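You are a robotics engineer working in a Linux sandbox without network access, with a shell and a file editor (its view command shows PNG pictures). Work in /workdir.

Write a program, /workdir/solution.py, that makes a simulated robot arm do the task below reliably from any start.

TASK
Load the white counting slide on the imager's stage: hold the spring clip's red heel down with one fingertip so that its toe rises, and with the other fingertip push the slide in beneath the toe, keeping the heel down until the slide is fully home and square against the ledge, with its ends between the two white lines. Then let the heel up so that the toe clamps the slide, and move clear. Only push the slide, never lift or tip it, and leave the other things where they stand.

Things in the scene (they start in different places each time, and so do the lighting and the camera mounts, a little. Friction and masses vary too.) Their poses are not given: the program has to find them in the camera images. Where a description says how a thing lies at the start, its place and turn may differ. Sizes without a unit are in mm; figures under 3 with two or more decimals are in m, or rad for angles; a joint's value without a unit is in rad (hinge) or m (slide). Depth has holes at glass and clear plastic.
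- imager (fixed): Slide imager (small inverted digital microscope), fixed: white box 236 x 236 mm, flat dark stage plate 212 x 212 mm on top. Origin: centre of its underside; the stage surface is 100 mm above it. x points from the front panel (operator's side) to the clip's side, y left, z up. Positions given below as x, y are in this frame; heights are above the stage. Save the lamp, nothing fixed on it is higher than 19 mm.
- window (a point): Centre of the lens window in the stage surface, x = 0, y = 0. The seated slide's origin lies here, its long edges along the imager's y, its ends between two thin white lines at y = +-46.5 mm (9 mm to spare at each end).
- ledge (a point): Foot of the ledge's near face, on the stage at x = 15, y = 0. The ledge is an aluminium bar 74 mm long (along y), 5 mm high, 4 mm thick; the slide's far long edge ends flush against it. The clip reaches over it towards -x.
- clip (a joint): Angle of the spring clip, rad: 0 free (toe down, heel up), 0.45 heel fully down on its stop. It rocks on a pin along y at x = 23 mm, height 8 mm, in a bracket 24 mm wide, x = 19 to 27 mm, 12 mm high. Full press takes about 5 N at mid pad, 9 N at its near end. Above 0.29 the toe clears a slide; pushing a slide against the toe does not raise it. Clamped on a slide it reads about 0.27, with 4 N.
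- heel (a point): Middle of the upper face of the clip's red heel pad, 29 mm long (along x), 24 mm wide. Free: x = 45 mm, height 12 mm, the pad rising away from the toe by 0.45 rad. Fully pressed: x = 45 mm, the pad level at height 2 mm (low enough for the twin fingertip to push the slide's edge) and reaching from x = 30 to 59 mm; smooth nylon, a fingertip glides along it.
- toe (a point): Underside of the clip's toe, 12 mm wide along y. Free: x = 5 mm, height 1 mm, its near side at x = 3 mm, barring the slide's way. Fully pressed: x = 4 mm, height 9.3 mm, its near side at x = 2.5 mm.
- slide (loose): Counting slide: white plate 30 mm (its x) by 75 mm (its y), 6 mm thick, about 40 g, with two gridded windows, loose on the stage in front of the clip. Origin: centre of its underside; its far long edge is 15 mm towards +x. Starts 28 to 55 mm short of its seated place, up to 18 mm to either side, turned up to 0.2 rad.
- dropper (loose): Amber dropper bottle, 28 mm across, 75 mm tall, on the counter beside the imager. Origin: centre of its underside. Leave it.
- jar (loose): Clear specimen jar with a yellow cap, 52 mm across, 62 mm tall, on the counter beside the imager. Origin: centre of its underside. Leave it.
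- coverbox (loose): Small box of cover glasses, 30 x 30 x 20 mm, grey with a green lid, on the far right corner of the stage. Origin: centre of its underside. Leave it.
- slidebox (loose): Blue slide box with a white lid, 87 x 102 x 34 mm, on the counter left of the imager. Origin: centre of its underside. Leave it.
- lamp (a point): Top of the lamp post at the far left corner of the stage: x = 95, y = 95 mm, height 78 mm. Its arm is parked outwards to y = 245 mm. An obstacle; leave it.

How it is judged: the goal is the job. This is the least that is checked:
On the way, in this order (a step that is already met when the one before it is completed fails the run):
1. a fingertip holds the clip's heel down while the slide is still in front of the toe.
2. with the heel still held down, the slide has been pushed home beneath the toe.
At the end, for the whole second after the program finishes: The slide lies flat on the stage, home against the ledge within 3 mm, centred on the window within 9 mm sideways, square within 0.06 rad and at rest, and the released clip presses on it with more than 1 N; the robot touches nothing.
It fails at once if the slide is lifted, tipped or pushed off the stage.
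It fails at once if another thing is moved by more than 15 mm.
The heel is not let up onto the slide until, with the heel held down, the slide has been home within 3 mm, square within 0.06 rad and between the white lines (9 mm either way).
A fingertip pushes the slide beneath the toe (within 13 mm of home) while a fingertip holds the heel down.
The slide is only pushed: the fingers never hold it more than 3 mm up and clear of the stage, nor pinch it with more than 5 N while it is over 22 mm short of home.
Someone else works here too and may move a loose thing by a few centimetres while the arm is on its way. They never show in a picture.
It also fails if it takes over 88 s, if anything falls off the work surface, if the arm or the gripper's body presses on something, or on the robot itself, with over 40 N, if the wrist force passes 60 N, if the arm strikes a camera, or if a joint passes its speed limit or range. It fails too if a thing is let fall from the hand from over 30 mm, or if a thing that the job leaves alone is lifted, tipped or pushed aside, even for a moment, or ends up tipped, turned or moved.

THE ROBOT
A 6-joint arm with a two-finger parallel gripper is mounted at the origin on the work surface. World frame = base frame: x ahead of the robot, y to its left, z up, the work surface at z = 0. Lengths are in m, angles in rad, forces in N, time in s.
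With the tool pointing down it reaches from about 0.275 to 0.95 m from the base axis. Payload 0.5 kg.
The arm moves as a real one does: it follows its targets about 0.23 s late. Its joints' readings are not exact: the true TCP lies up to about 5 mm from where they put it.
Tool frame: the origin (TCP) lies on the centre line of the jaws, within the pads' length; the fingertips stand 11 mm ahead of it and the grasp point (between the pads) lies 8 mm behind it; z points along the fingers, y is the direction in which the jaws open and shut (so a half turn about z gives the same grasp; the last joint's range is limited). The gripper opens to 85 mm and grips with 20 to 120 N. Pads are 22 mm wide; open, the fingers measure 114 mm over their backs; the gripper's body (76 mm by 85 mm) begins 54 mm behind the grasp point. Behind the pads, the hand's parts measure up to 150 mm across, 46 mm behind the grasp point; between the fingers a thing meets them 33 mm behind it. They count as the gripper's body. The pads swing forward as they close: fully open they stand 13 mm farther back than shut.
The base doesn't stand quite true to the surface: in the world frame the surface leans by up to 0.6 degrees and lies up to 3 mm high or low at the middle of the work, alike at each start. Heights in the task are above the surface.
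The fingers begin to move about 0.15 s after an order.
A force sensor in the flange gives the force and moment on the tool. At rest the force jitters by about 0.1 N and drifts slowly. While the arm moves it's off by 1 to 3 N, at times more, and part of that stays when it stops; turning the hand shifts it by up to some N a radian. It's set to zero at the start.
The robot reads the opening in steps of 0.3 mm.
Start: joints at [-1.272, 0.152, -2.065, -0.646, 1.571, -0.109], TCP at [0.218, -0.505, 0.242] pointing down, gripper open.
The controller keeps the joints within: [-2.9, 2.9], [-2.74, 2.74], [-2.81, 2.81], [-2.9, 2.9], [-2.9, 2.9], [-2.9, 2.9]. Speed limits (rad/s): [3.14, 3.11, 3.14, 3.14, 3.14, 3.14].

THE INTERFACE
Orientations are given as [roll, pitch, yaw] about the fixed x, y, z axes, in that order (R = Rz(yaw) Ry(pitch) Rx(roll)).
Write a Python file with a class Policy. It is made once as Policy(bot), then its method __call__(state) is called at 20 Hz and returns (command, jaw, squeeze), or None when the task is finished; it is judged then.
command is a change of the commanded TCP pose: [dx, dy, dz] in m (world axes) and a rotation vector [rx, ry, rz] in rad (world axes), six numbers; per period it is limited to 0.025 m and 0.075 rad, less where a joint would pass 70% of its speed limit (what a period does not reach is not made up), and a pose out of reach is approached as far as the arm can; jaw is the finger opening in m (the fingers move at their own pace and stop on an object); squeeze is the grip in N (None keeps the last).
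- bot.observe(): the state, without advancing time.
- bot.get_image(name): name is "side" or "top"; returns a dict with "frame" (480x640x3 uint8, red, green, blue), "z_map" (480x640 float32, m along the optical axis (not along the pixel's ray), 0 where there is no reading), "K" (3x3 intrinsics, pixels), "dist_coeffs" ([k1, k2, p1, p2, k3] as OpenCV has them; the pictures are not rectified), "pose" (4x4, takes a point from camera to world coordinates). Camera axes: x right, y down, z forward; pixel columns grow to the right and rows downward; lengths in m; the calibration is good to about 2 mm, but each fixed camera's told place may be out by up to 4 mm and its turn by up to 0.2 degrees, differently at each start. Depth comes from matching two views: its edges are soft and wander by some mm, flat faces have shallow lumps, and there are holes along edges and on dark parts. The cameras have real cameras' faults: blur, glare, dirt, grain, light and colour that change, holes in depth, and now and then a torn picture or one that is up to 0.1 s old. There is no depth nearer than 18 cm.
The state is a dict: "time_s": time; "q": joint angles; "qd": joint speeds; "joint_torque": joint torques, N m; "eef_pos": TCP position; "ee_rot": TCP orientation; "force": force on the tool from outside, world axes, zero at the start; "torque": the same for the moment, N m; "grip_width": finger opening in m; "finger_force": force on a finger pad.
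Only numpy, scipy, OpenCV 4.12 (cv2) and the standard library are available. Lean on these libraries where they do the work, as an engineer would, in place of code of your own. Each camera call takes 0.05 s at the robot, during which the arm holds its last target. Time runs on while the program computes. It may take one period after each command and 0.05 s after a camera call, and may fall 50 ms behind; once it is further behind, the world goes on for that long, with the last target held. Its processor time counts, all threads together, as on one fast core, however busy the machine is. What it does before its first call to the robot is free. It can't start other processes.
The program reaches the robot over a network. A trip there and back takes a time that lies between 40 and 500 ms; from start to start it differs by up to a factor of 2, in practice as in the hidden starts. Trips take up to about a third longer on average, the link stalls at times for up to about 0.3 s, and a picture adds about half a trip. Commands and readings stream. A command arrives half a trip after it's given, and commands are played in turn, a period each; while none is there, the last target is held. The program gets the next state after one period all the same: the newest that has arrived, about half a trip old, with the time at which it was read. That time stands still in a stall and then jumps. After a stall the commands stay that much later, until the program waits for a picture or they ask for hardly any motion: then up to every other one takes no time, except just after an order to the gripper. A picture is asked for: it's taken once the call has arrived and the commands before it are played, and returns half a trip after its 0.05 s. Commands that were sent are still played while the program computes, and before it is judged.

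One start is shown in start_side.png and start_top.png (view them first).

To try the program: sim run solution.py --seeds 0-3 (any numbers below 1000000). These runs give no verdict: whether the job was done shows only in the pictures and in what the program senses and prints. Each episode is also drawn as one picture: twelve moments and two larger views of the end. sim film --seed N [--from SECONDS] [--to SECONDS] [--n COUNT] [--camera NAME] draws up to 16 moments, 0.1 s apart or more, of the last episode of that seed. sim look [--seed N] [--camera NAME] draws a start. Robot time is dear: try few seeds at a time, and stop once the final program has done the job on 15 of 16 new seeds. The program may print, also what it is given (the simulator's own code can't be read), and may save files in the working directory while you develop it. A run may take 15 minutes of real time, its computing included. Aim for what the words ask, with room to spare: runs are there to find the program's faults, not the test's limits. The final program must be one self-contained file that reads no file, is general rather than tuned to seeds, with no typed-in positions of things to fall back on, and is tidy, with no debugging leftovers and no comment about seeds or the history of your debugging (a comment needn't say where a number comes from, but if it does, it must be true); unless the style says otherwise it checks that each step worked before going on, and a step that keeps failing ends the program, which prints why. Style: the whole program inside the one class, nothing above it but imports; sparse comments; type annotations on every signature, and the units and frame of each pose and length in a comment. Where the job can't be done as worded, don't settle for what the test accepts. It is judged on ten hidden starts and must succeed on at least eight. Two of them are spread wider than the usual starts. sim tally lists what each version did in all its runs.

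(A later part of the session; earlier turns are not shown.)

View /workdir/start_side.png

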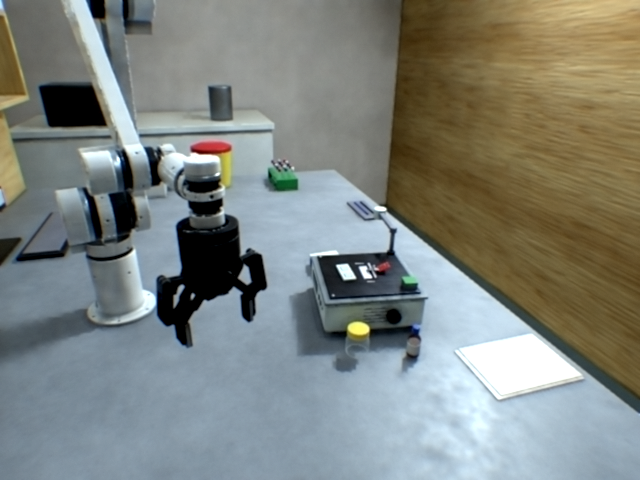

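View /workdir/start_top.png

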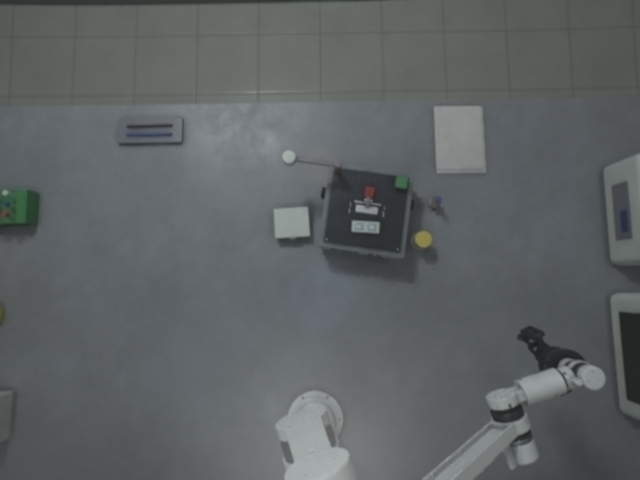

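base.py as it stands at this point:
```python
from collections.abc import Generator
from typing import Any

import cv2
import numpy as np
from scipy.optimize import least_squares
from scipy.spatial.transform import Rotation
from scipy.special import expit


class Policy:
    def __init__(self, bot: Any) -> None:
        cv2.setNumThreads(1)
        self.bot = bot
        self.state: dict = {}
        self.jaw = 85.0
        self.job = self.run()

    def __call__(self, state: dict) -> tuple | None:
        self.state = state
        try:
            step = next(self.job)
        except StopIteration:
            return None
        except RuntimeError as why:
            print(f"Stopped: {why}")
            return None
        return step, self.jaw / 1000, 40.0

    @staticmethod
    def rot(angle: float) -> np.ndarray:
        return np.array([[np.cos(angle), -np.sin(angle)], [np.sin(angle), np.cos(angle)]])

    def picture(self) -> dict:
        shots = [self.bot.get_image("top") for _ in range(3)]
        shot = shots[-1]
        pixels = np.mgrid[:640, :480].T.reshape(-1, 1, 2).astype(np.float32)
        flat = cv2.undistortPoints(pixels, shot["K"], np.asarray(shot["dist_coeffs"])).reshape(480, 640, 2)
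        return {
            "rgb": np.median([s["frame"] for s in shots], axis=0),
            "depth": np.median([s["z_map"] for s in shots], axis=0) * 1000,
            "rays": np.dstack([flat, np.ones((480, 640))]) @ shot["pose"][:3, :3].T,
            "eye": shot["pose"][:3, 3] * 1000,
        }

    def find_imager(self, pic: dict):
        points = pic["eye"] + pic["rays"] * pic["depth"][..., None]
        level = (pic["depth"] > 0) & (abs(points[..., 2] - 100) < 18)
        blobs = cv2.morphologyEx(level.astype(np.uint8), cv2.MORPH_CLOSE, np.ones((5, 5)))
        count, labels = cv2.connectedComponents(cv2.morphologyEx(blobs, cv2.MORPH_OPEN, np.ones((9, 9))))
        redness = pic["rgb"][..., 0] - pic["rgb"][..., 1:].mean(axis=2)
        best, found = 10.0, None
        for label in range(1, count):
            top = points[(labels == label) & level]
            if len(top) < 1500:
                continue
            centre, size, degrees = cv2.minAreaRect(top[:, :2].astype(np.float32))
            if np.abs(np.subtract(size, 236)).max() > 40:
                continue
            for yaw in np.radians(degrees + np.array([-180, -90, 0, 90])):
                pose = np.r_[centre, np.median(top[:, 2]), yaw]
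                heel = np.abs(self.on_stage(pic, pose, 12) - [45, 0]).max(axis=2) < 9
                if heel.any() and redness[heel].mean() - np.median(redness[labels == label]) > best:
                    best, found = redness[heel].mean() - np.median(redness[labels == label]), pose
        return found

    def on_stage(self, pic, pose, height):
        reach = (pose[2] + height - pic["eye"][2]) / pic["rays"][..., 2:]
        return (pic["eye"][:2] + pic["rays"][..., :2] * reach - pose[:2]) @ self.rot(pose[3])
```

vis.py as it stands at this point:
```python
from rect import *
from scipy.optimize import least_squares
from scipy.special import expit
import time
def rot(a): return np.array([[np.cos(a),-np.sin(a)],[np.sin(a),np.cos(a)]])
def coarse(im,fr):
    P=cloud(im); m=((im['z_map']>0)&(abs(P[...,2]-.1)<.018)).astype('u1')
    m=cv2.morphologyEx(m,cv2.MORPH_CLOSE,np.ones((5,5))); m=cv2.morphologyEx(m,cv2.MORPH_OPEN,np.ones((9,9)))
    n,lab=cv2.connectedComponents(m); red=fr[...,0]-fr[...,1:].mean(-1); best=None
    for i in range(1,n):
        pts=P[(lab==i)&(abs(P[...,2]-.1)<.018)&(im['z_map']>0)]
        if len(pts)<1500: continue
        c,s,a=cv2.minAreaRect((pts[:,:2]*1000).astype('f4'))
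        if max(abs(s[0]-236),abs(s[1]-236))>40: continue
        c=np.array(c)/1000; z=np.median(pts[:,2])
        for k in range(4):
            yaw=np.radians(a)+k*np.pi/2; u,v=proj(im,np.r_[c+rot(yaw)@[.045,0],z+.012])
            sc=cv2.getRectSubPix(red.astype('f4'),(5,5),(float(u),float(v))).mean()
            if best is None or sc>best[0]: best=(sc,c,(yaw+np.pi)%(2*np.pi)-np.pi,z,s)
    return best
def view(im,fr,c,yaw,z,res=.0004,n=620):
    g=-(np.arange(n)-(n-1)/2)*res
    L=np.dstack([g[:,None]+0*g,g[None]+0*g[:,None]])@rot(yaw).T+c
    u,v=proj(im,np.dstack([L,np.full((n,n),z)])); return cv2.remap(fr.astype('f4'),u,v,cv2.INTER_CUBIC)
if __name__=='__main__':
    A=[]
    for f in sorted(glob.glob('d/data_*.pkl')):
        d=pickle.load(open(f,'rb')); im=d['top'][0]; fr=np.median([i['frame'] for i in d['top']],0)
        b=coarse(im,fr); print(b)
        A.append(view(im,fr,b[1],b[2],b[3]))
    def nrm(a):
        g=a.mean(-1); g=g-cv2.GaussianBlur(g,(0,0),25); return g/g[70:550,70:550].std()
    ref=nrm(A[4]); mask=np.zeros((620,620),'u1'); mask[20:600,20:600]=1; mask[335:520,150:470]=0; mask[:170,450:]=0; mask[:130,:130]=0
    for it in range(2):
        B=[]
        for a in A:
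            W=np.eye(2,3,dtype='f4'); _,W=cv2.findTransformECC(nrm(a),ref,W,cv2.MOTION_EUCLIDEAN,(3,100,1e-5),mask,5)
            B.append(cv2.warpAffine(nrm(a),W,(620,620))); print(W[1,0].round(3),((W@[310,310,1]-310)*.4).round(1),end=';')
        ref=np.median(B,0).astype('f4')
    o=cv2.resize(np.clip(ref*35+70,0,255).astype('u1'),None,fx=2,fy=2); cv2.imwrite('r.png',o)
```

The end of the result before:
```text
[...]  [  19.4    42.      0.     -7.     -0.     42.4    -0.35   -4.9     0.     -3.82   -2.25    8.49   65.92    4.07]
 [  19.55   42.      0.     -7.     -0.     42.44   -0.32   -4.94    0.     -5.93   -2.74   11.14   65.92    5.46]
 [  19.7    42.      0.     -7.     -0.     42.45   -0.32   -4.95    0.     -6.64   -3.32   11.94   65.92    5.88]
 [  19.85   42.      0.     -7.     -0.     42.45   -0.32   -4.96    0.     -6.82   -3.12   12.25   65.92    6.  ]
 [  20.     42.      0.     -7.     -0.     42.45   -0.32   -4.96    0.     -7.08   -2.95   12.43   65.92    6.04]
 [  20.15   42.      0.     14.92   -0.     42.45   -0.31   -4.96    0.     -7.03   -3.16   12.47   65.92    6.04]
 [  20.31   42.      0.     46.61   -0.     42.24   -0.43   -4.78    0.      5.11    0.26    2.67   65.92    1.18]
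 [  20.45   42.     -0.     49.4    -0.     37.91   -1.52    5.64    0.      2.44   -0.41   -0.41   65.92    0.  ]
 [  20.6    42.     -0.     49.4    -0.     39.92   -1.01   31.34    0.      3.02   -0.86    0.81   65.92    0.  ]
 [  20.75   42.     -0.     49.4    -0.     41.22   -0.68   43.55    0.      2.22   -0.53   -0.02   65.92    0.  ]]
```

```bash
cd /workdir; cat > solution.py <<'E'
from collections.abc import Generator, Sequence
from typing import Any

import cv2
import numpy as np
from scipy.optimize import least_squares
from scipy.spatial.transform import Rotation
from scipy.special import expit


class Policy:
    """Loads the counting slide: find the stage, touch off, line the slide up, press and glide.

    Lengths are in mm, angles in rad, forces in N, times in s, unless a comment says otherwise.
    Stage frame: the imager's axes, with the origin at the window in the stage surface.
    An imager pose is [x, y, z, yaw] of the stage frame in the world frame.
    A hand pose is [x, y, height, yaw] of the point between the fingertips, in the stage frame;
    the hand points down, and at yaw 0 its jaws open along y.
    A slide pose is [x, y, turn] in the stage frame.
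    """

    Steps = Generator[np.ndarray, None, Any]

    PERIOD = 0.05
    # The scene: mm, stage frame (STAGE_HEIGHT: above the work surface).
    STAGE_HEIGHT = 100.0
    SLIDE_HALF_X, SLIDE_HALF_Y = 15.0, 37.5
    LEDGE_BACK_X = 19.0
    HEEL_X, HEEL_HALF_Y, HEEL_DOWN_Z = 45.0, 12.0, 2.0
    # The hand: mm, tool frame.
    PAD_HALF_WIDTH, TIP_THICKNESS = 11.0, 7.0
    PUSH_JAW, PRESS_JAW = 50.0, 70.0
    PUSH_TIP_AHEAD, PRESS_TIP_AHEAD = 7.0, 2.4  # fingertips ahead of the TCP at these openings
    # The plan: mm, stage frame.
    READY_X = -18.0  # the slide waits here, just in front of the toe
    PUSH_Z, HOP_Z, TRAVEL_Z = 2.5, 14.0, 115.0
    HOLD_FORCE, SEAT_FORCE = 11.0, 5.0

    def __init__(self, bot: Any) -> None:
        cv2.setNumThreads(1)
        self.bot = bot
        self.state: dict = {}
        self.fresh = True
        self.seen = np.zeros(4)  # imager pose as the top camera has it
        self.felt = np.zeros(4)  # imager pose as the arm's readings have it
        self.eye = np.zeros(3)  # top camera: mm, world frame
        self.target = np.zeros(4)  # commanded hand pose
        self.jaw = self.PUSH_JAW
        self.job = self.run()

    def __call__(self, state: dict) -> tuple[np.ndarray, float, float] | None:
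        self.fresh = state["time_s"] != self.state.get("time_s")
        self.state = state
        command = next(self.job, None)
        return None if command is None else (command, self.jaw / 1000, 40.0)

    # ---- The job ----

    def run(self) -> Steps:
        try:
            self.find_imager()
            yield from self.level_hand()
            yield from self.touch_off()
            for _ in range(3):
                slide = yield from self.line_up()
                if (yield from self.load(slide)):
                    break
            else:
                raise RuntimeError("the slide could not be pushed home")
            x, y, turn = yield from self.look()
            if abs(x) > 3 or abs(y) > 9 or abs(turn) > 0.06:
                raise RuntimeError(f"the slide lies at x {x:.1f} mm, y {y:.1f} mm, turned {turn:.3f} rad")
            print(f"Loaded: x {x:.1f} mm, y {y:.1f} mm, turned {turn:.3f} rad")
        except RuntimeError as why:
            print(f"Stopped: {why}")
            if self.felt.any():
                yield from self.rise(self.TRAVEL_Z)
        yield from self.wait(0.3)

    def touch_off(self) -> Steps:
        """Astride the heel, feel the stage, the heel's side and the ledge's back to correct self.felt."""
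        yield from self.travel([self.HEEL_X, 0, self.TRAVEL_Z, 0])
        yield from self.move([self.HEEL_X, 0, 30, 0], 250)
        yield from self.settle()
        self.target = self.hand()
        yield from self.move([self.HEEL_X, 0, 11, 0], 40)
        yield from self.probe(2, -1, 0.0, 6, "stage")
        yield from self.move([self.HEEL_X, 0, 6, 0], 40)
        yield from self.probe(1, 1, self.PUSH_JAW / 2 - self.HEEL_HALF_Y, 10, "heel")
        yield from self.move([self.HEEL_X, 0, 6, 0], 60)
        yield from self.move([self.HEEL_X, 0, self.PUSH_Z, 0], 30)
        yield from self.probe(0, -1, self.LEDGE_BACK_X + self.PAD_HALF_WIDTH, 10, "ledge")

    def line_up(self) -> Steps:
        """Push the slide until it is seen centred and square in front of the toe; returns its pose."""
        slide = yield from self.look()
        for _ in range(4):
            if self.is_ready(slide):
                break
            if self.state["time_s"] > 62:
                raise RuntimeError("no time is left to line the slide up")
            if abs(slide[1]) > 2:
                slide = yield from self.push_sideways(slide)
            if slide is not None:
                yield from self.push_forward(slide)
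            slide = yield from self.look()
        if not self.is_ready(slide):
            raise RuntimeError("the slide could not be lined up in front of the toe")
        return slide

    def is_ready(self, slide: np.ndarray) -> bool:
        x, y, turn = slide
        return x > self.READY_X - 2.5 and abs(y) < 4 and abs(turn) < 0.07

    def push_sideways(self, slide: np.ndarray) -> Steps:
        """Centre the slide with the back of one finger; returns its expected pose, or None if blocked."""
        turn = slide[2]
        axis = self.rot(turn)[:, 1]
        side = np.sign(slide[1])
        reach = side * (self.SLIDE_HALF_Y + self.TIP_THICKNESS + self.PUSH_JAW / 2)
        centre = slide[:2] - axis * slide[1] / axis[1]
        start = slide[:2] + axis * (reach + side * 6)
        done = yield from self.push([*start, self.PUSH_Z, turn], [*(centre + axis * reach), self.PUSH_Z, turn])
        return np.r_[centre, turn] if done else None

    def push_forward(self, slide: np.ndarray) -> Steps:
        """Square the slide and bring it to READY_X, with both fingers on its near long edge."""
        x, y, turn = slide
        reach = self.SLIDE_HALF_X + self.PAD_HALF_WIDTH
        skew = (self.PUSH_JAW / 2 + self.TIP_THICKNESS) * abs(np.tan(turn))
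        start = min(x, self.READY_X) - reach - skew - 6
        yield from self.push([start, y, self.PUSH_Z, 0], [self.READY_X - reach, y, self.PUSH_Z, 0])

    def push(self, start: Sequence[float], end: Sequence[float]) -> Steps:
        """One stroke between two hand poses; returns whether nothing was in the way."""
        self.set_jaw(self.PUSH_JAW)
        above = [start[0], start[1], self.HOP_Z, start[3]]
        yield from self.approach(above)
        done = (yield from self.stroke(start, 15, 1.5)) and (yield from self.stroke(end, 25, 4.0))
        back = np.subtract(start, end)
        self.target_back = None
        yield from self.move(self.hand() + 5 * back / np.linalg.norm(back), 40)
        yield from self.rise(self.HOP_Z + 4)
        return done

    def load(self, slide: np.ndarray) -> Steps:
        """Press the heel, glide the slide home and let go; returns whether it was felt to seat."""
        self.set_jaw(self.PRESS_JAW)
        yaw = np.copysign(np.pi / 2, np.arctan2(self.felt[1], self.felt[0]) - self.felt[3])
        home = self.PRESS_JAW / 2 - self.SLIDE_HALF_X  # hand x with the slide against the ledge
        start = home + slide[0] - self.PAD_HALF_WIDTH * abs(slide[2]) - 2.5
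        yield from self.approach([start, 0, self.HOP_Z + 4, yaw])
        zero = self.force()
        if not (yield from self.press_heel(zero)):
            print("The heel did not go down; looking again")
            return False
        seated = yield from self.glide(home, zero)
        if not seated:
            print("The slide did not seat; looking again")
        yield from self.release(zero)
        return seated

    def press_heel(self, zero: np.ndarray) -> Steps:
        """Lower the hand until the heel is on its stop; zero is the unloaded force reading."""
        yield from self.move([*self.target[:2], 9, self.target[3]], 20)
        for _ in range(160):
            height, load = self.hand()[2], self.force()[2] - zero[2]
            if load > self.HOLD_FORCE and height < self.HEEL_DOWN_Z + 1.5:
                return True
            if load > 2 * self.HOLD_FORCE:
                return False
            speed = 6.0 if self.target[2] > self.HEEL_DOWN_Z + 1 else 2.0
            yield from self.step([0, 0, -speed * self.PERIOD * self.fresh, 0])
        return False

    def glide(self, home: float, zero: np.ndarray) -> Steps:
        """Advance with the heel held down until the slide is pressed to the ledge, near hand x = home."""
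        drag, firm = [], 0
        for _ in range(240):
            hand, force = self.hand(), self.force() - zero
            if hand[0] < home - 2.5:
                drag.append(-force[0])
            resistance = -force[0] - (np.median(drag[-20:]) if drag else 0.0)
            if self.fresh:
                firm = firm + 1 if resistance > self.SEAT_FORCE else 0
            if firm >= 3 and abs(hand[0] - home) < 2:
                return True
            if -force[0] > 25 or hand[0] > home + 3.5:
                return False
            speed = 8.0 if self.target[0] < home - 1 else 2.0
            lift = np.clip(0.15 * (force[2] - self.HOLD_FORCE), -1.5, 1.5)
            yield from self.step(np.array([speed, 0, lift, 0]) * self.PERIOD * self.fresh)
        return False

    def release(self, zero: np.ndarray) -> Steps:
        """Take the pushing finger off the slide, then let the heel up gently."""
        clear = self.hand()[0] - 1.5
        for _ in range(60):
            if self.hand()[0] < clear:
                break
            lift = np.clip(0.15 * (self.force()[2] - zero[2] - self.HOLD_FORCE), -1.5, 1.5)
            yield from self.step(np.array([-6.0, 0, lift, 0]) * self.PERIOD * self.fresh)
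        yield from self.move([*self.target[:2], self.HOP_Z + 4, self.target[3]], 15)

    # ---- Motion ----

    @staticmethod
    def rot(angle: float) -> np.ndarray:
        return Rotation.from_euler("z", angle).as_matrix()[:2, :2]

    def tip_ahead(self) -> float:
        return self.PUSH_TIP_AHEAD if self.jaw == self.PUSH_JAW else self.PRESS_TIP_AHEAD

    def set_jaw(self, jaw: float) -> None:
        self.target[2] += self.tip_ahead()
        self.jaw = jaw
        self.target[2] -= self.tip_ahead()

    def hand(self) -> np.ndarray:
        """The measured hand pose."""
        offset = self.state["eef_pos"] * 1000 - self.felt[:3]
        yaw = (self.state["ee_rot"][2] - self.felt[3] + np.pi) % (2 * np.pi) - np.pi
        return np.r_[offset[:2] @ self.rot(self.felt[3]), offset[2] - self.tip_ahead(), yaw]

    def force(self) -> np.ndarray:
        """The wrist force along the stage frame's axes."""
        return np.r_[self.state["force"][:2] @ self.rot(self.felt[3]), self.state["force"][2]]

    def pad_load(self) -> float:
        """The contact force on both pads together."""
        return 2 * self.state["finger_force"]

    def step(self, change: Sequence[float]) -> Steps:
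        """Change the commanded hand pose; yields the robot's command (m and rad, world frame)."""
        self.target = self.target + change
        yield np.r_[self.rot(self.felt[3]) @ change[:2] / 1000, change[2] / 1000, 0, 0, change[3]]

    def wait(self, seconds: float) -> Steps:
        for _ in range(round(seconds / self.PERIOD)):
            yield from self.step(np.zeros(4))

    def level_hand(self) -> Steps:
        self.state = self.bot.observe()
        self.target = self.hand()
        down = Rotation.from_euler("xyz", [np.pi, 0, self.state["ee_rot"][2]])
        yield np.r_[0, 0, 0, (down * Rotation.from_euler("xyz", self.state["ee_rot"]).inv()).as_rotvec()]

    def ramp(self, length: float, turn: float, speed: float) -> np.ndarray:
        """Eased fractions of a move, one per period, at a mean speed in mm/s."""
        count = int(np.ceil(max(length / speed, abs(turn) / 0.9, 0.15) / self.PERIOD))
        return (1 - np.cos(np.pi * np.arange(1, count + 1) / count)) / 2

    def move(self, goal: Sequence[float], speed: float) -> Steps:
        start, change = self.target, np.subtract(goal, self.target)
        for part in self.ramp(np.linalg.norm(change[:3]), change[3], speed):
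            yield from self.step(start + part * change - self.target)

    def rise(self, height: float) -> Steps:
        if self.target[2] < height:
            yield from self.move([*self.target[:2], height, self.target[3]], 220)

    def polar(self, pose: Sequence[float]) -> np.ndarray:
        """A hand pose as [radius, bearing] about the robot's base axis, followed by height and yaw."""
        x, y = self.felt[:2] + self.rot(self.felt[3]) @ pose[:2]
        return np.r_[np.hypot(x, y), np.arctan2(y, x), pose[2:]]

    def from_polar(self, polar: Sequence[float]) -> np.ndarray:
        return np.r_[(self.rot(polar[1])[:, 0] * polar[0] - self.felt[:2]) @ self.rot(self.felt[3]), polar[2:]]

    def travel(self, goal: Sequence[float]) -> Steps:
        """Swing round the base to a hand pose, above everything on the stage."""
        yield from self.rise(self.TRAVEL_Z)
        start, end = self.polar(self.target), self.polar(goal)
        change = end - start
        length = np.linalg.norm([change[0], change[1] * max(start[0], end[0]), change[2]])
        for part in self.ramp(length, change[3], 300):
            yield from self.step(self.from_polar(start + part * change) - self.target)

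    def approach(self, goal: Sequence[float]) -> Steps:
        """Come to rest at a hand pose just above the stage."""
        if self.target[2] > 2 * self.HOP_Z:
            yield from self.travel([goal[0], goal[1], self.TRAVEL_Z, goal[3]])
        yield from self.move(goal, 180)
        yield from self.settle()
        error = self.hand() - goal
        if np.abs(error[:3]).max() > 2:
            self.target = self.hand()
            yield from self.move(goal, 100)
            yield from self.settle()
            if np.abs((self.hand() - goal)[:3]).max() > 3:
                raise RuntimeError("the hand does not reach its place over the stage")

    def settle(self) -> Steps:
        """Wait until the hand is at its target, or has long been still."""
        last, still = self.hand(), 0
        for _ in range(50):
            yield from self.wait(self.PERIOD)
            hand = self.hand()
            if self.fresh:
                still = still + 1 if np.abs(hand - last)[:3].max() < 0.12 else 0
            last = hand
            if still >= (2 if np.abs(hand - self.target)[:3].max() < 1 else 16):
                return

    def stroke(self, goal: Sequence[float], speed: float, limit: float) -> Steps:
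        """Move straight to a hand pose; returns False as soon as the pads' load passes the limit."""
        for motion in (self.move(goal, speed), self.settle()):
            for command in motion:
                yield command
                if self.pad_load() > limit and self.hand()[2] > 1:
                    return False
        return True

    def probe(self, axis: int, sign: int, expected: float, speed: float, name: str) -> Steps:
        """Creep along a stage axis to a touch, whose place defines the hand coordinate `expected`."""
        way, zero = sign * np.eye(4)[axis], self.force()
        while True:
            hand = self.hand()
            on_stage = axis != 2 and hand[2] < 0.8
            if (self.pad_load() > 0.8 and not on_stage) or (zero - self.force()) @ way[:3] > 9:
                break
            if sign * (self.target[axis] - expected) > 18 or self.state["time_s"] > 40:
                raise RuntimeError(f"the {name} was not felt where it was seen")
            yield from self.step(way * speed * self.PERIOD * self.fresh)
        error = np.eye(4)[axis] * (hand[axis] - expected)
        self.felt = self.felt + np.r_[self.rot(self.felt[3]) @ error[:2], error[2:]]
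        self.target = self.target - error
        yield from self.step(np.eye(4)[axis] * (expected - 5 * sign - self.target[axis]))
        for _ in range(40):
            if self.pad_load() < 0.2 and sign * (expected - self.hand()[axis]) > 1.5:
                return
            yield from self.wait(self.PERIOD)
        raise RuntimeError(f"the finger did not come off the {name}")

    # ---- Vision ----

    def picture(self) -> dict:
        """Median of three top pictures; depth and eye in mm, rays and eye in the world frame."""
        shots = [self.bot.get_image("top") for _ in range(3)]
        shot = shots[-1]
        pixels = np.mgrid[:640, :480].T.reshape(-1, 1, 2).astype(np.float32)
        flat = cv2.undistortPoints(pixels, shot["K"], np.asarray(shot["dist_coeffs"])).reshape(480, 640, 2)
        self.eye = shot["pose"][:3, 3] * 1000
        return {
            "rgb": np.median([s["frame"] for s in shots], axis=0),
            "depth": np.median([s["z_map"] for s in shots], axis=0) * 1000,
            "rays": np.dstack([flat, np.ones((480, 640))]) @ shot["pose"][:3, :3].T,
        }

    def on_plane(self, rays: np.ndarray, imager: np.ndarray, height: float) -> np.ndarray:
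        """Where rays meet the level at a height: [x, y] in the stage frame of an imager pose."""
        reach = (imager[2] + height - self.eye[2]) / rays[..., 2:]
        return (self.eye[:2] + rays[..., :2] * reach - imager[:2]) @ self.rot(imager[3])

    def find_imager(self) -> None:
        for _ in range(4):
            picture = self.picture()
            rough = self.find_box(picture)
            if rough is None:
                continue
            imager, _, quality = self.fit_stage(picture, rough)
            if quality > 0.6:
                self.seen = imager
                self.felt = imager.copy()
                self.felt[2] = (imager[2] + self.STAGE_HEIGHT) / 2
                return
        raise RuntimeError("the imager was not found")

    def find_box(self, picture: dict) -> np.ndarray | None:
        """Rough imager pose: a square of its size and height in the depth, turned by its red heel."""
        points = self.eye + picture["rays"] * picture["depth"][..., None]
        level = (picture["depth"] > 0) & (abs(points[..., 2] - self.STAGE_HEIGHT) < 18)
        blobs = cv2.morphologyEx(level.astype(np.uint8), cv2.MORPH_CLOSE, np.ones((5, 5)))
        count, labels = cv2.connectedComponents(cv2.morphologyEx(blobs, cv2.MORPH_OPEN, np.ones((9, 9))))
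        best, found = 8.0, None
        for label in range(1, count):
            blob = labels == label
            top = points[blob & level]
            if len(top) < 1500:
                continue
            centre, size, degrees = cv2.minAreaRect(top[:, :2].astype(np.float32))
            if np.abs(np.subtract(size, 236)).max() > 40:
                continue
            redness = picture["rgb"][blob] @ [1, -0.5, -0.5]
            for yaw in np.radians(degrees + np.array([-180, -90, 0, 90])):
                imager = np.r_[centre, np.median(top[:, 2]), yaw]
                heel = abs(self.on_plane(picture["rays"][blob], imager, 12) - [self.HEEL_X, 0]).max(axis=1) < 9
                score = redness[heel].mean() - np.median(redness) if heel.any() else 0.0
                if score > best:
                    best, found = score, imager
        return found

    def look(self) -> Steps:
        """Swing the arm out of the top camera's way; returns the slide pose."""
        radius, bearing = self.polar(np.zeros(4))[:2]
        side = 1 if bearing > np.arctan2(self.eye[1], self.eye[0]) else -1
        for swing in (270, 350, -350):
            aside = [radius, bearing + side * swing / radius, self.TRAVEL_Z + 15, self.target[3]]
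            yield from self.travel(self.from_polar(aside))
            yield from self.wait(0.2)
            imager, slide, quality = self.fit_stage(self.picture(), self.seen)
            if quality > 0.6 and np.abs(imager - self.seen).max() < 2:
                return slide
        raise RuntimeError("the slide was not found on the stage")

    def find_slide(self, picture: dict, imager: np.ndarray) -> np.ndarray:
        """Rough slide pose: the best bright patch of its size, with the stage's own marks blanked."""
        place = self.on_plane(picture["rays"], imager, 6)
        near = abs(place).max(axis=2) < 110
        ticks = np.arange(-104, 105, 2.0)
        x, y = np.meshgrid(ticks, ticks, indexing="ij")
        view = griddata(place[near], picture["rgb"][near].mean(axis=1), (x, y), method="nearest")
        view -= np.median(view)
        view[(x > 10) | ((x > -13) & (abs(y) < 36))] = 0
        patch = np.dstack([x, y])[30:-30, 30:-30]
        best, found = -np.inf, np.zeros(3)
        for turn in np.linspace(-0.8, 0.8, 17):
            outside = (abs(patch @ self.rot(turn)) - [self.SLIDE_HALF_X, self.SLIDE_HALF_Y]).max(axis=2)
            body, rim = outside < 0, (outside >= 0) & (outside < 6)
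            score = cv2.filter2D(view, -1, body / body.sum() - rim / rim.sum(), borderType=cv2.BORDER_CONSTANT)
            if score.max() > best:
                best, found = score.max(), np.r_[x.flat[score.argmax()], y.flat[score.argmax()], turn]
        return found

    def fit_stage(self, picture: dict, imager: np.ndarray) -> tuple[np.ndarray, np.ndarray, float]:
        """Fit a blurred drawing of stage and slide; returns imager pose, slide pose and the share explained."""
        x, y = np.moveaxis(self.on_plane(picture["rays"], imager, 0), 2, 0)
        used = (x > -112) & (abs(y) < 112) & ((x < 30) | ((x < 70) & (abs(y) < 35)))
        rays = picture["rays"][used]
        levels = np.array([self.on_plane(rays, imager, height) for height in (0, 5.5, 8, 12)])
        shading = np.linalg.qr(np.polynomial.polynomial.polyvander2d(x[used] / 100, y[used] / 100, [3, 3]))[0]
        grey = picture["rgb"][used].mean(axis=1)
        grey -= shading @ (shading.T @ grey)

        def residual(guess: np.ndarray) -> np.ndarray:
            shapes = self.draw((levels - guess[:2]) @ self.rot(guess[2]), guess[3:6], guess[6], guess[7])
            shapes -= shading @ (shading.T @ shapes)
            return shapes @ np.linalg.lstsq(shapes.T @ shapes, shapes.T @ grey)[0] - grey

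        starts = [np.r_[0, 0, 0, slide, 1.5, 0.5] for slide in (self.find_slide(picture, imager), np.zeros(3))]
        start = min(starts, key=lambda guess: residual(guess).var())
        fit = least_squares(residual, start, x_scale=[1, 1, 0.02, 1, 1, 0.03, 0.3, 0.5], loss="soft_l1",
                            f_scale=0.25 * grey.std(), ftol=1e-3, max_nfev=20)
        refined = imager + np.r_[self.rot(imager[3]) @ fit.x[:2], 0, fit.x[2]]
        return refined, fit.x[3:6], 1 - fit.fun.var() / grey.var()

    def draw(self, levels: np.ndarray, slide: np.ndarray, blur: float, bloom: float) -> np.ndarray:
        """Each part's cover of each pixel; levels holds the pixels' stage-frame [x, y] at four heights."""

        def box(points: np.ndarray, centre: Sequence[float], half: Sequence[float]) -> np.ndarray:
            away = abs(np.c_[points[:, 0], abs(points[:, 1])] - centre)
            return (expit((half - away) / blur) - expit((-away - half) / blur)).prod(axis=1)

        stage, low, middle, high = levels
        on_slide = (low - slide[:2]) @ self.rot(slide[2])
        plate = box(on_slide, (0, 0), (self.SLIDE_HALF_X + bloom, self.SLIDE_HALF_Y + bloom))
        toe = box(middle, (17, 0), (14, 5.5))
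        return np.column_stack([
            box(stage, (0, 0), (106, 106)),  # stage plate
            box(stage, (-98, 98), (2.5, 2.5)),  # screws
            box(stage, (0, 47), (16, 0.6)) * (1 - plate),  # white lines
            box(stage, (0, 0), (10.2, 30.6)) * (1 - plate) * (1 - toe),  # window
            box(low, (17, 0), (2, 37)) * (1 - toe),  # ledge
            box(high, (23, 0), (4, 12)),  # bracket
            box(high, (45.5, 0), (13, 12)),  # heel
            box(on_slide, (0, 17), (10.5, 10.5)) * (1 - toe),  # the slide's grids
            box(on_slide, (0, 17), (7, 7)) * (1 - toe),
            plate * (1 - toe),
            toe,
        ])
E
sed -i 's/^from scipy.optimize import least_squares/from scipy.interpolate import griddata\n&/; /target_back/d' solution.py
cat > wrap.py <<'E'

import pickle as _pk, os as _os, time as _t
_P=Policy
class Policy(_P):
    def __init__(s,bot):
        super().__init__(bot); s.log=[]; s.pics=[]; s.ph=''; np.set_printoptions(precision=2,suppress=True,linewidth=200)
    def __call__(s,st):
        r=super().__call__(st)
        g=s.job; n=[]
        while g is not None and getattr(g,'gi_frame',None): n.append(g.__name__); g=g.gi_yieldfrom
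        s.log.append(('/'.join(n[1:-1]),np.r_[st['time_s'],s.target,s.hand(),s.force(),s.pad_load(),st['grip_width']*1000]))
        if r is None:
            name='logs/%d_%d.pkl'%(s.seen[0],s.seen[1]); print(name,'felt-seen',np.r_[(s.felt-s.seen)[:2]@s.rot(s.seen[3]),(s.felt-s.seen)[2]],'seen',s.seen)
            _pk.dump((s.log,s.pics,s.seen,s.eye),open(name,'wb'))
        return r
    def fit_stage(s,p,im):
        r=super().fit_stage(p,im); print('t %.1f'%s.state['time_s'],'dim',r[0]-im,'slide',r[1][:2],'%.3f q %.2f'%(r[1][2],r[2]))
        s.pics.append({'rgb':p['rgb'].astype('u1'),'depth':p['depth'].astype('f4'),'rays':p['rays'].astype('f4')}); return r
    def press_heel(s,*a):
        r=yield from super().press_heel(*a); print('press',r,s.state['time_s'],s.hand(),s.force()-a[-1]); return r
    def glide(s,*a):
        r=yield from super().glide(*a); print('glide',r,s.state['time_s'],s.hand(),s.force()-a[-1]); return r
    def push(s,*a):
        r=yield from super().push(*a)
        if not r: print('push blocked',s.state['time_s'])
        return r
E
mkdir -p logs; cat > go.sh <<'E'
cat solution.py wrap.py > dev.py; sim run dev.py --seeds $1
E
cat > show.py <<'E'
import pickle,sys,numpy as np
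L=pickle.load(open(sys.argv[1],'rb'))[0]; a,b,k=map(float,sys.argv[2:5])
for i,(n,v) in enumerate(L):
    if a<=v[0]<=b and i%int(k)==0: print('%5.2f|%6.1f %6.1f %5.1f|%6.1f %6.1f %5.1f|%5.1f %5.1f %5.1f|%5.2f %4.1f'%tuple(v[[0,1,2,3,5,6,7,9,10,11,12,13]]),n)
E
cat > offl.py <<'E'
import pickle,glob,time,numpy as np
from solution import Policy
np.set_printoptions(precision=3,suppress=True,linewidth=200)
class B:
    def __init__(s,d): s.d=d;s.i=0
    def get_image(s,n): s.i+=1; return s.d['top'][s.i%3]
for f in sorted(glob.glob('d/*.pkl')):
    p=Policy(B(pickle.load(open(f,'rb')))); t=time.time(); pic=p.picture(); r=p.find_box(pic); t1=time.time(); o=p.fit_stage(pic,r); print(o[0]-r,o[1],round(o[2],3),round(t1-t,2),round(time.time()-t1,2))
E
OMP_NUM_THREADS=1 python3 offl.py && sh go.sh 4
```

```text
[-0.897 -1.158  0.     0.001] [-38.396   8.394  -0.182] 0.976 0.1 0.29
[-1.69  -0.872  0.     0.003] [-46.029  -2.813  -0.039] 0.974 0.09 0.22
[-1.477 -1.474  0.     0.004] [-32.921  14.423   0.091] 0.907 0.09 0.21
[-1.983  0.813  0.    -0.002] [-27.446   5.326  -0.062] 0.941 0.08 0.25
[ 0.076  1.909  0.    -0.004] [-51.791  -2.492  -0.143] 0.973 0.09 0.27
[-0.236 -1.186  0.    -0.006] [-38.318  -4.083  -0.13 ] 0.976 0.08 0.24
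[-0.73  -1.488  0.    -0.002] [-53.269  -4.098  -0.187] 0.986 0.08 0.31
[-1.094 -0.529  0.    -0.006] [-46.769  13.631   0.126] 0.957 0.09 0.25
[-0.947 -1.575  0.    -0.003] [-31.695  -3.939  -0.05 ] 0.982 0.08 0.3
[-0.918  1.199  0.     0.005] [-40.591 -12.591   0.132] 0.974 0.09 0.29
[-1.099 -1.689  0.     0.004] [-35.276  14.98    0.158] 0.978 0.09 0.28
[-0.251 -1.977  0.     0.001] [-45.238  -9.612  -0.152] 0.977 0.09 0.36
[-1.335  0.242  0.    -0.008] [-50.437  15.705  -0.147] 0.976 0.09 0.35
[-2.158 -1.025  0.     0.   ] [-45.841 -15.37    0.063] 0.967 0.09 0.25
[-0.7   -0.102  0.    -0.002] [-37.576   2.011   0.084] 0.965 0.08 0.25
seed 4: stopped at 30.68 s: the force at the wrist passed 60 N (30.68 s, 0.52 s of it while the program computed)
  peaks (forces smoothed over 0.04 s; joint_speed as a share of its limit): {'wrist_N': 60.28, 'joint_speed': 0.24}
  printed:
    t 0.0 dim [-0.24 -1.19  0.   -0.01] slide [-38.32  -4.08] -0.130 q 0.98
    t 14.6 dim [-0.03  0.02  0.   -0.  ] slide [-38.34  -4.1 ] -0.130 q 0.98
    push blocked 24.2333
    t 25.7 dim [-0.01  0.02  0.   -0.  ] slide [-36.78  -0.45] -0.141 q 0.98
seed 4 drawn, picture: /workdir/pics/film_17_4.png
1 run
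```

View /workdir/pics/film_17_4.png

```bash
cd /workdir; sim film --seed 4 --from 22 --to 30.7 --n 12
```

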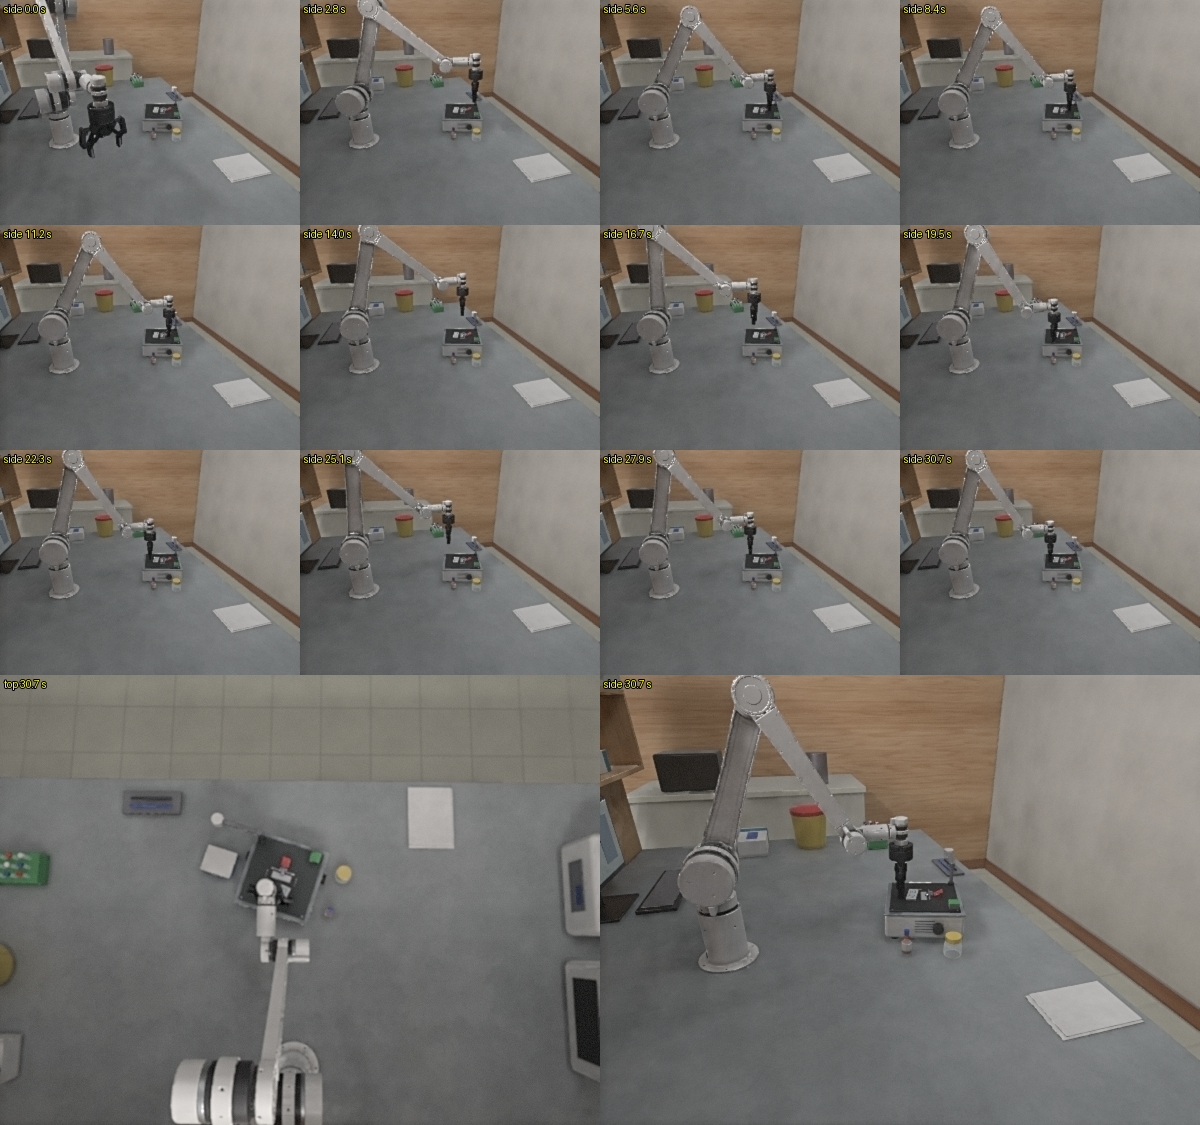

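```text
picture: /workdir/pics/part_1_4.png
```

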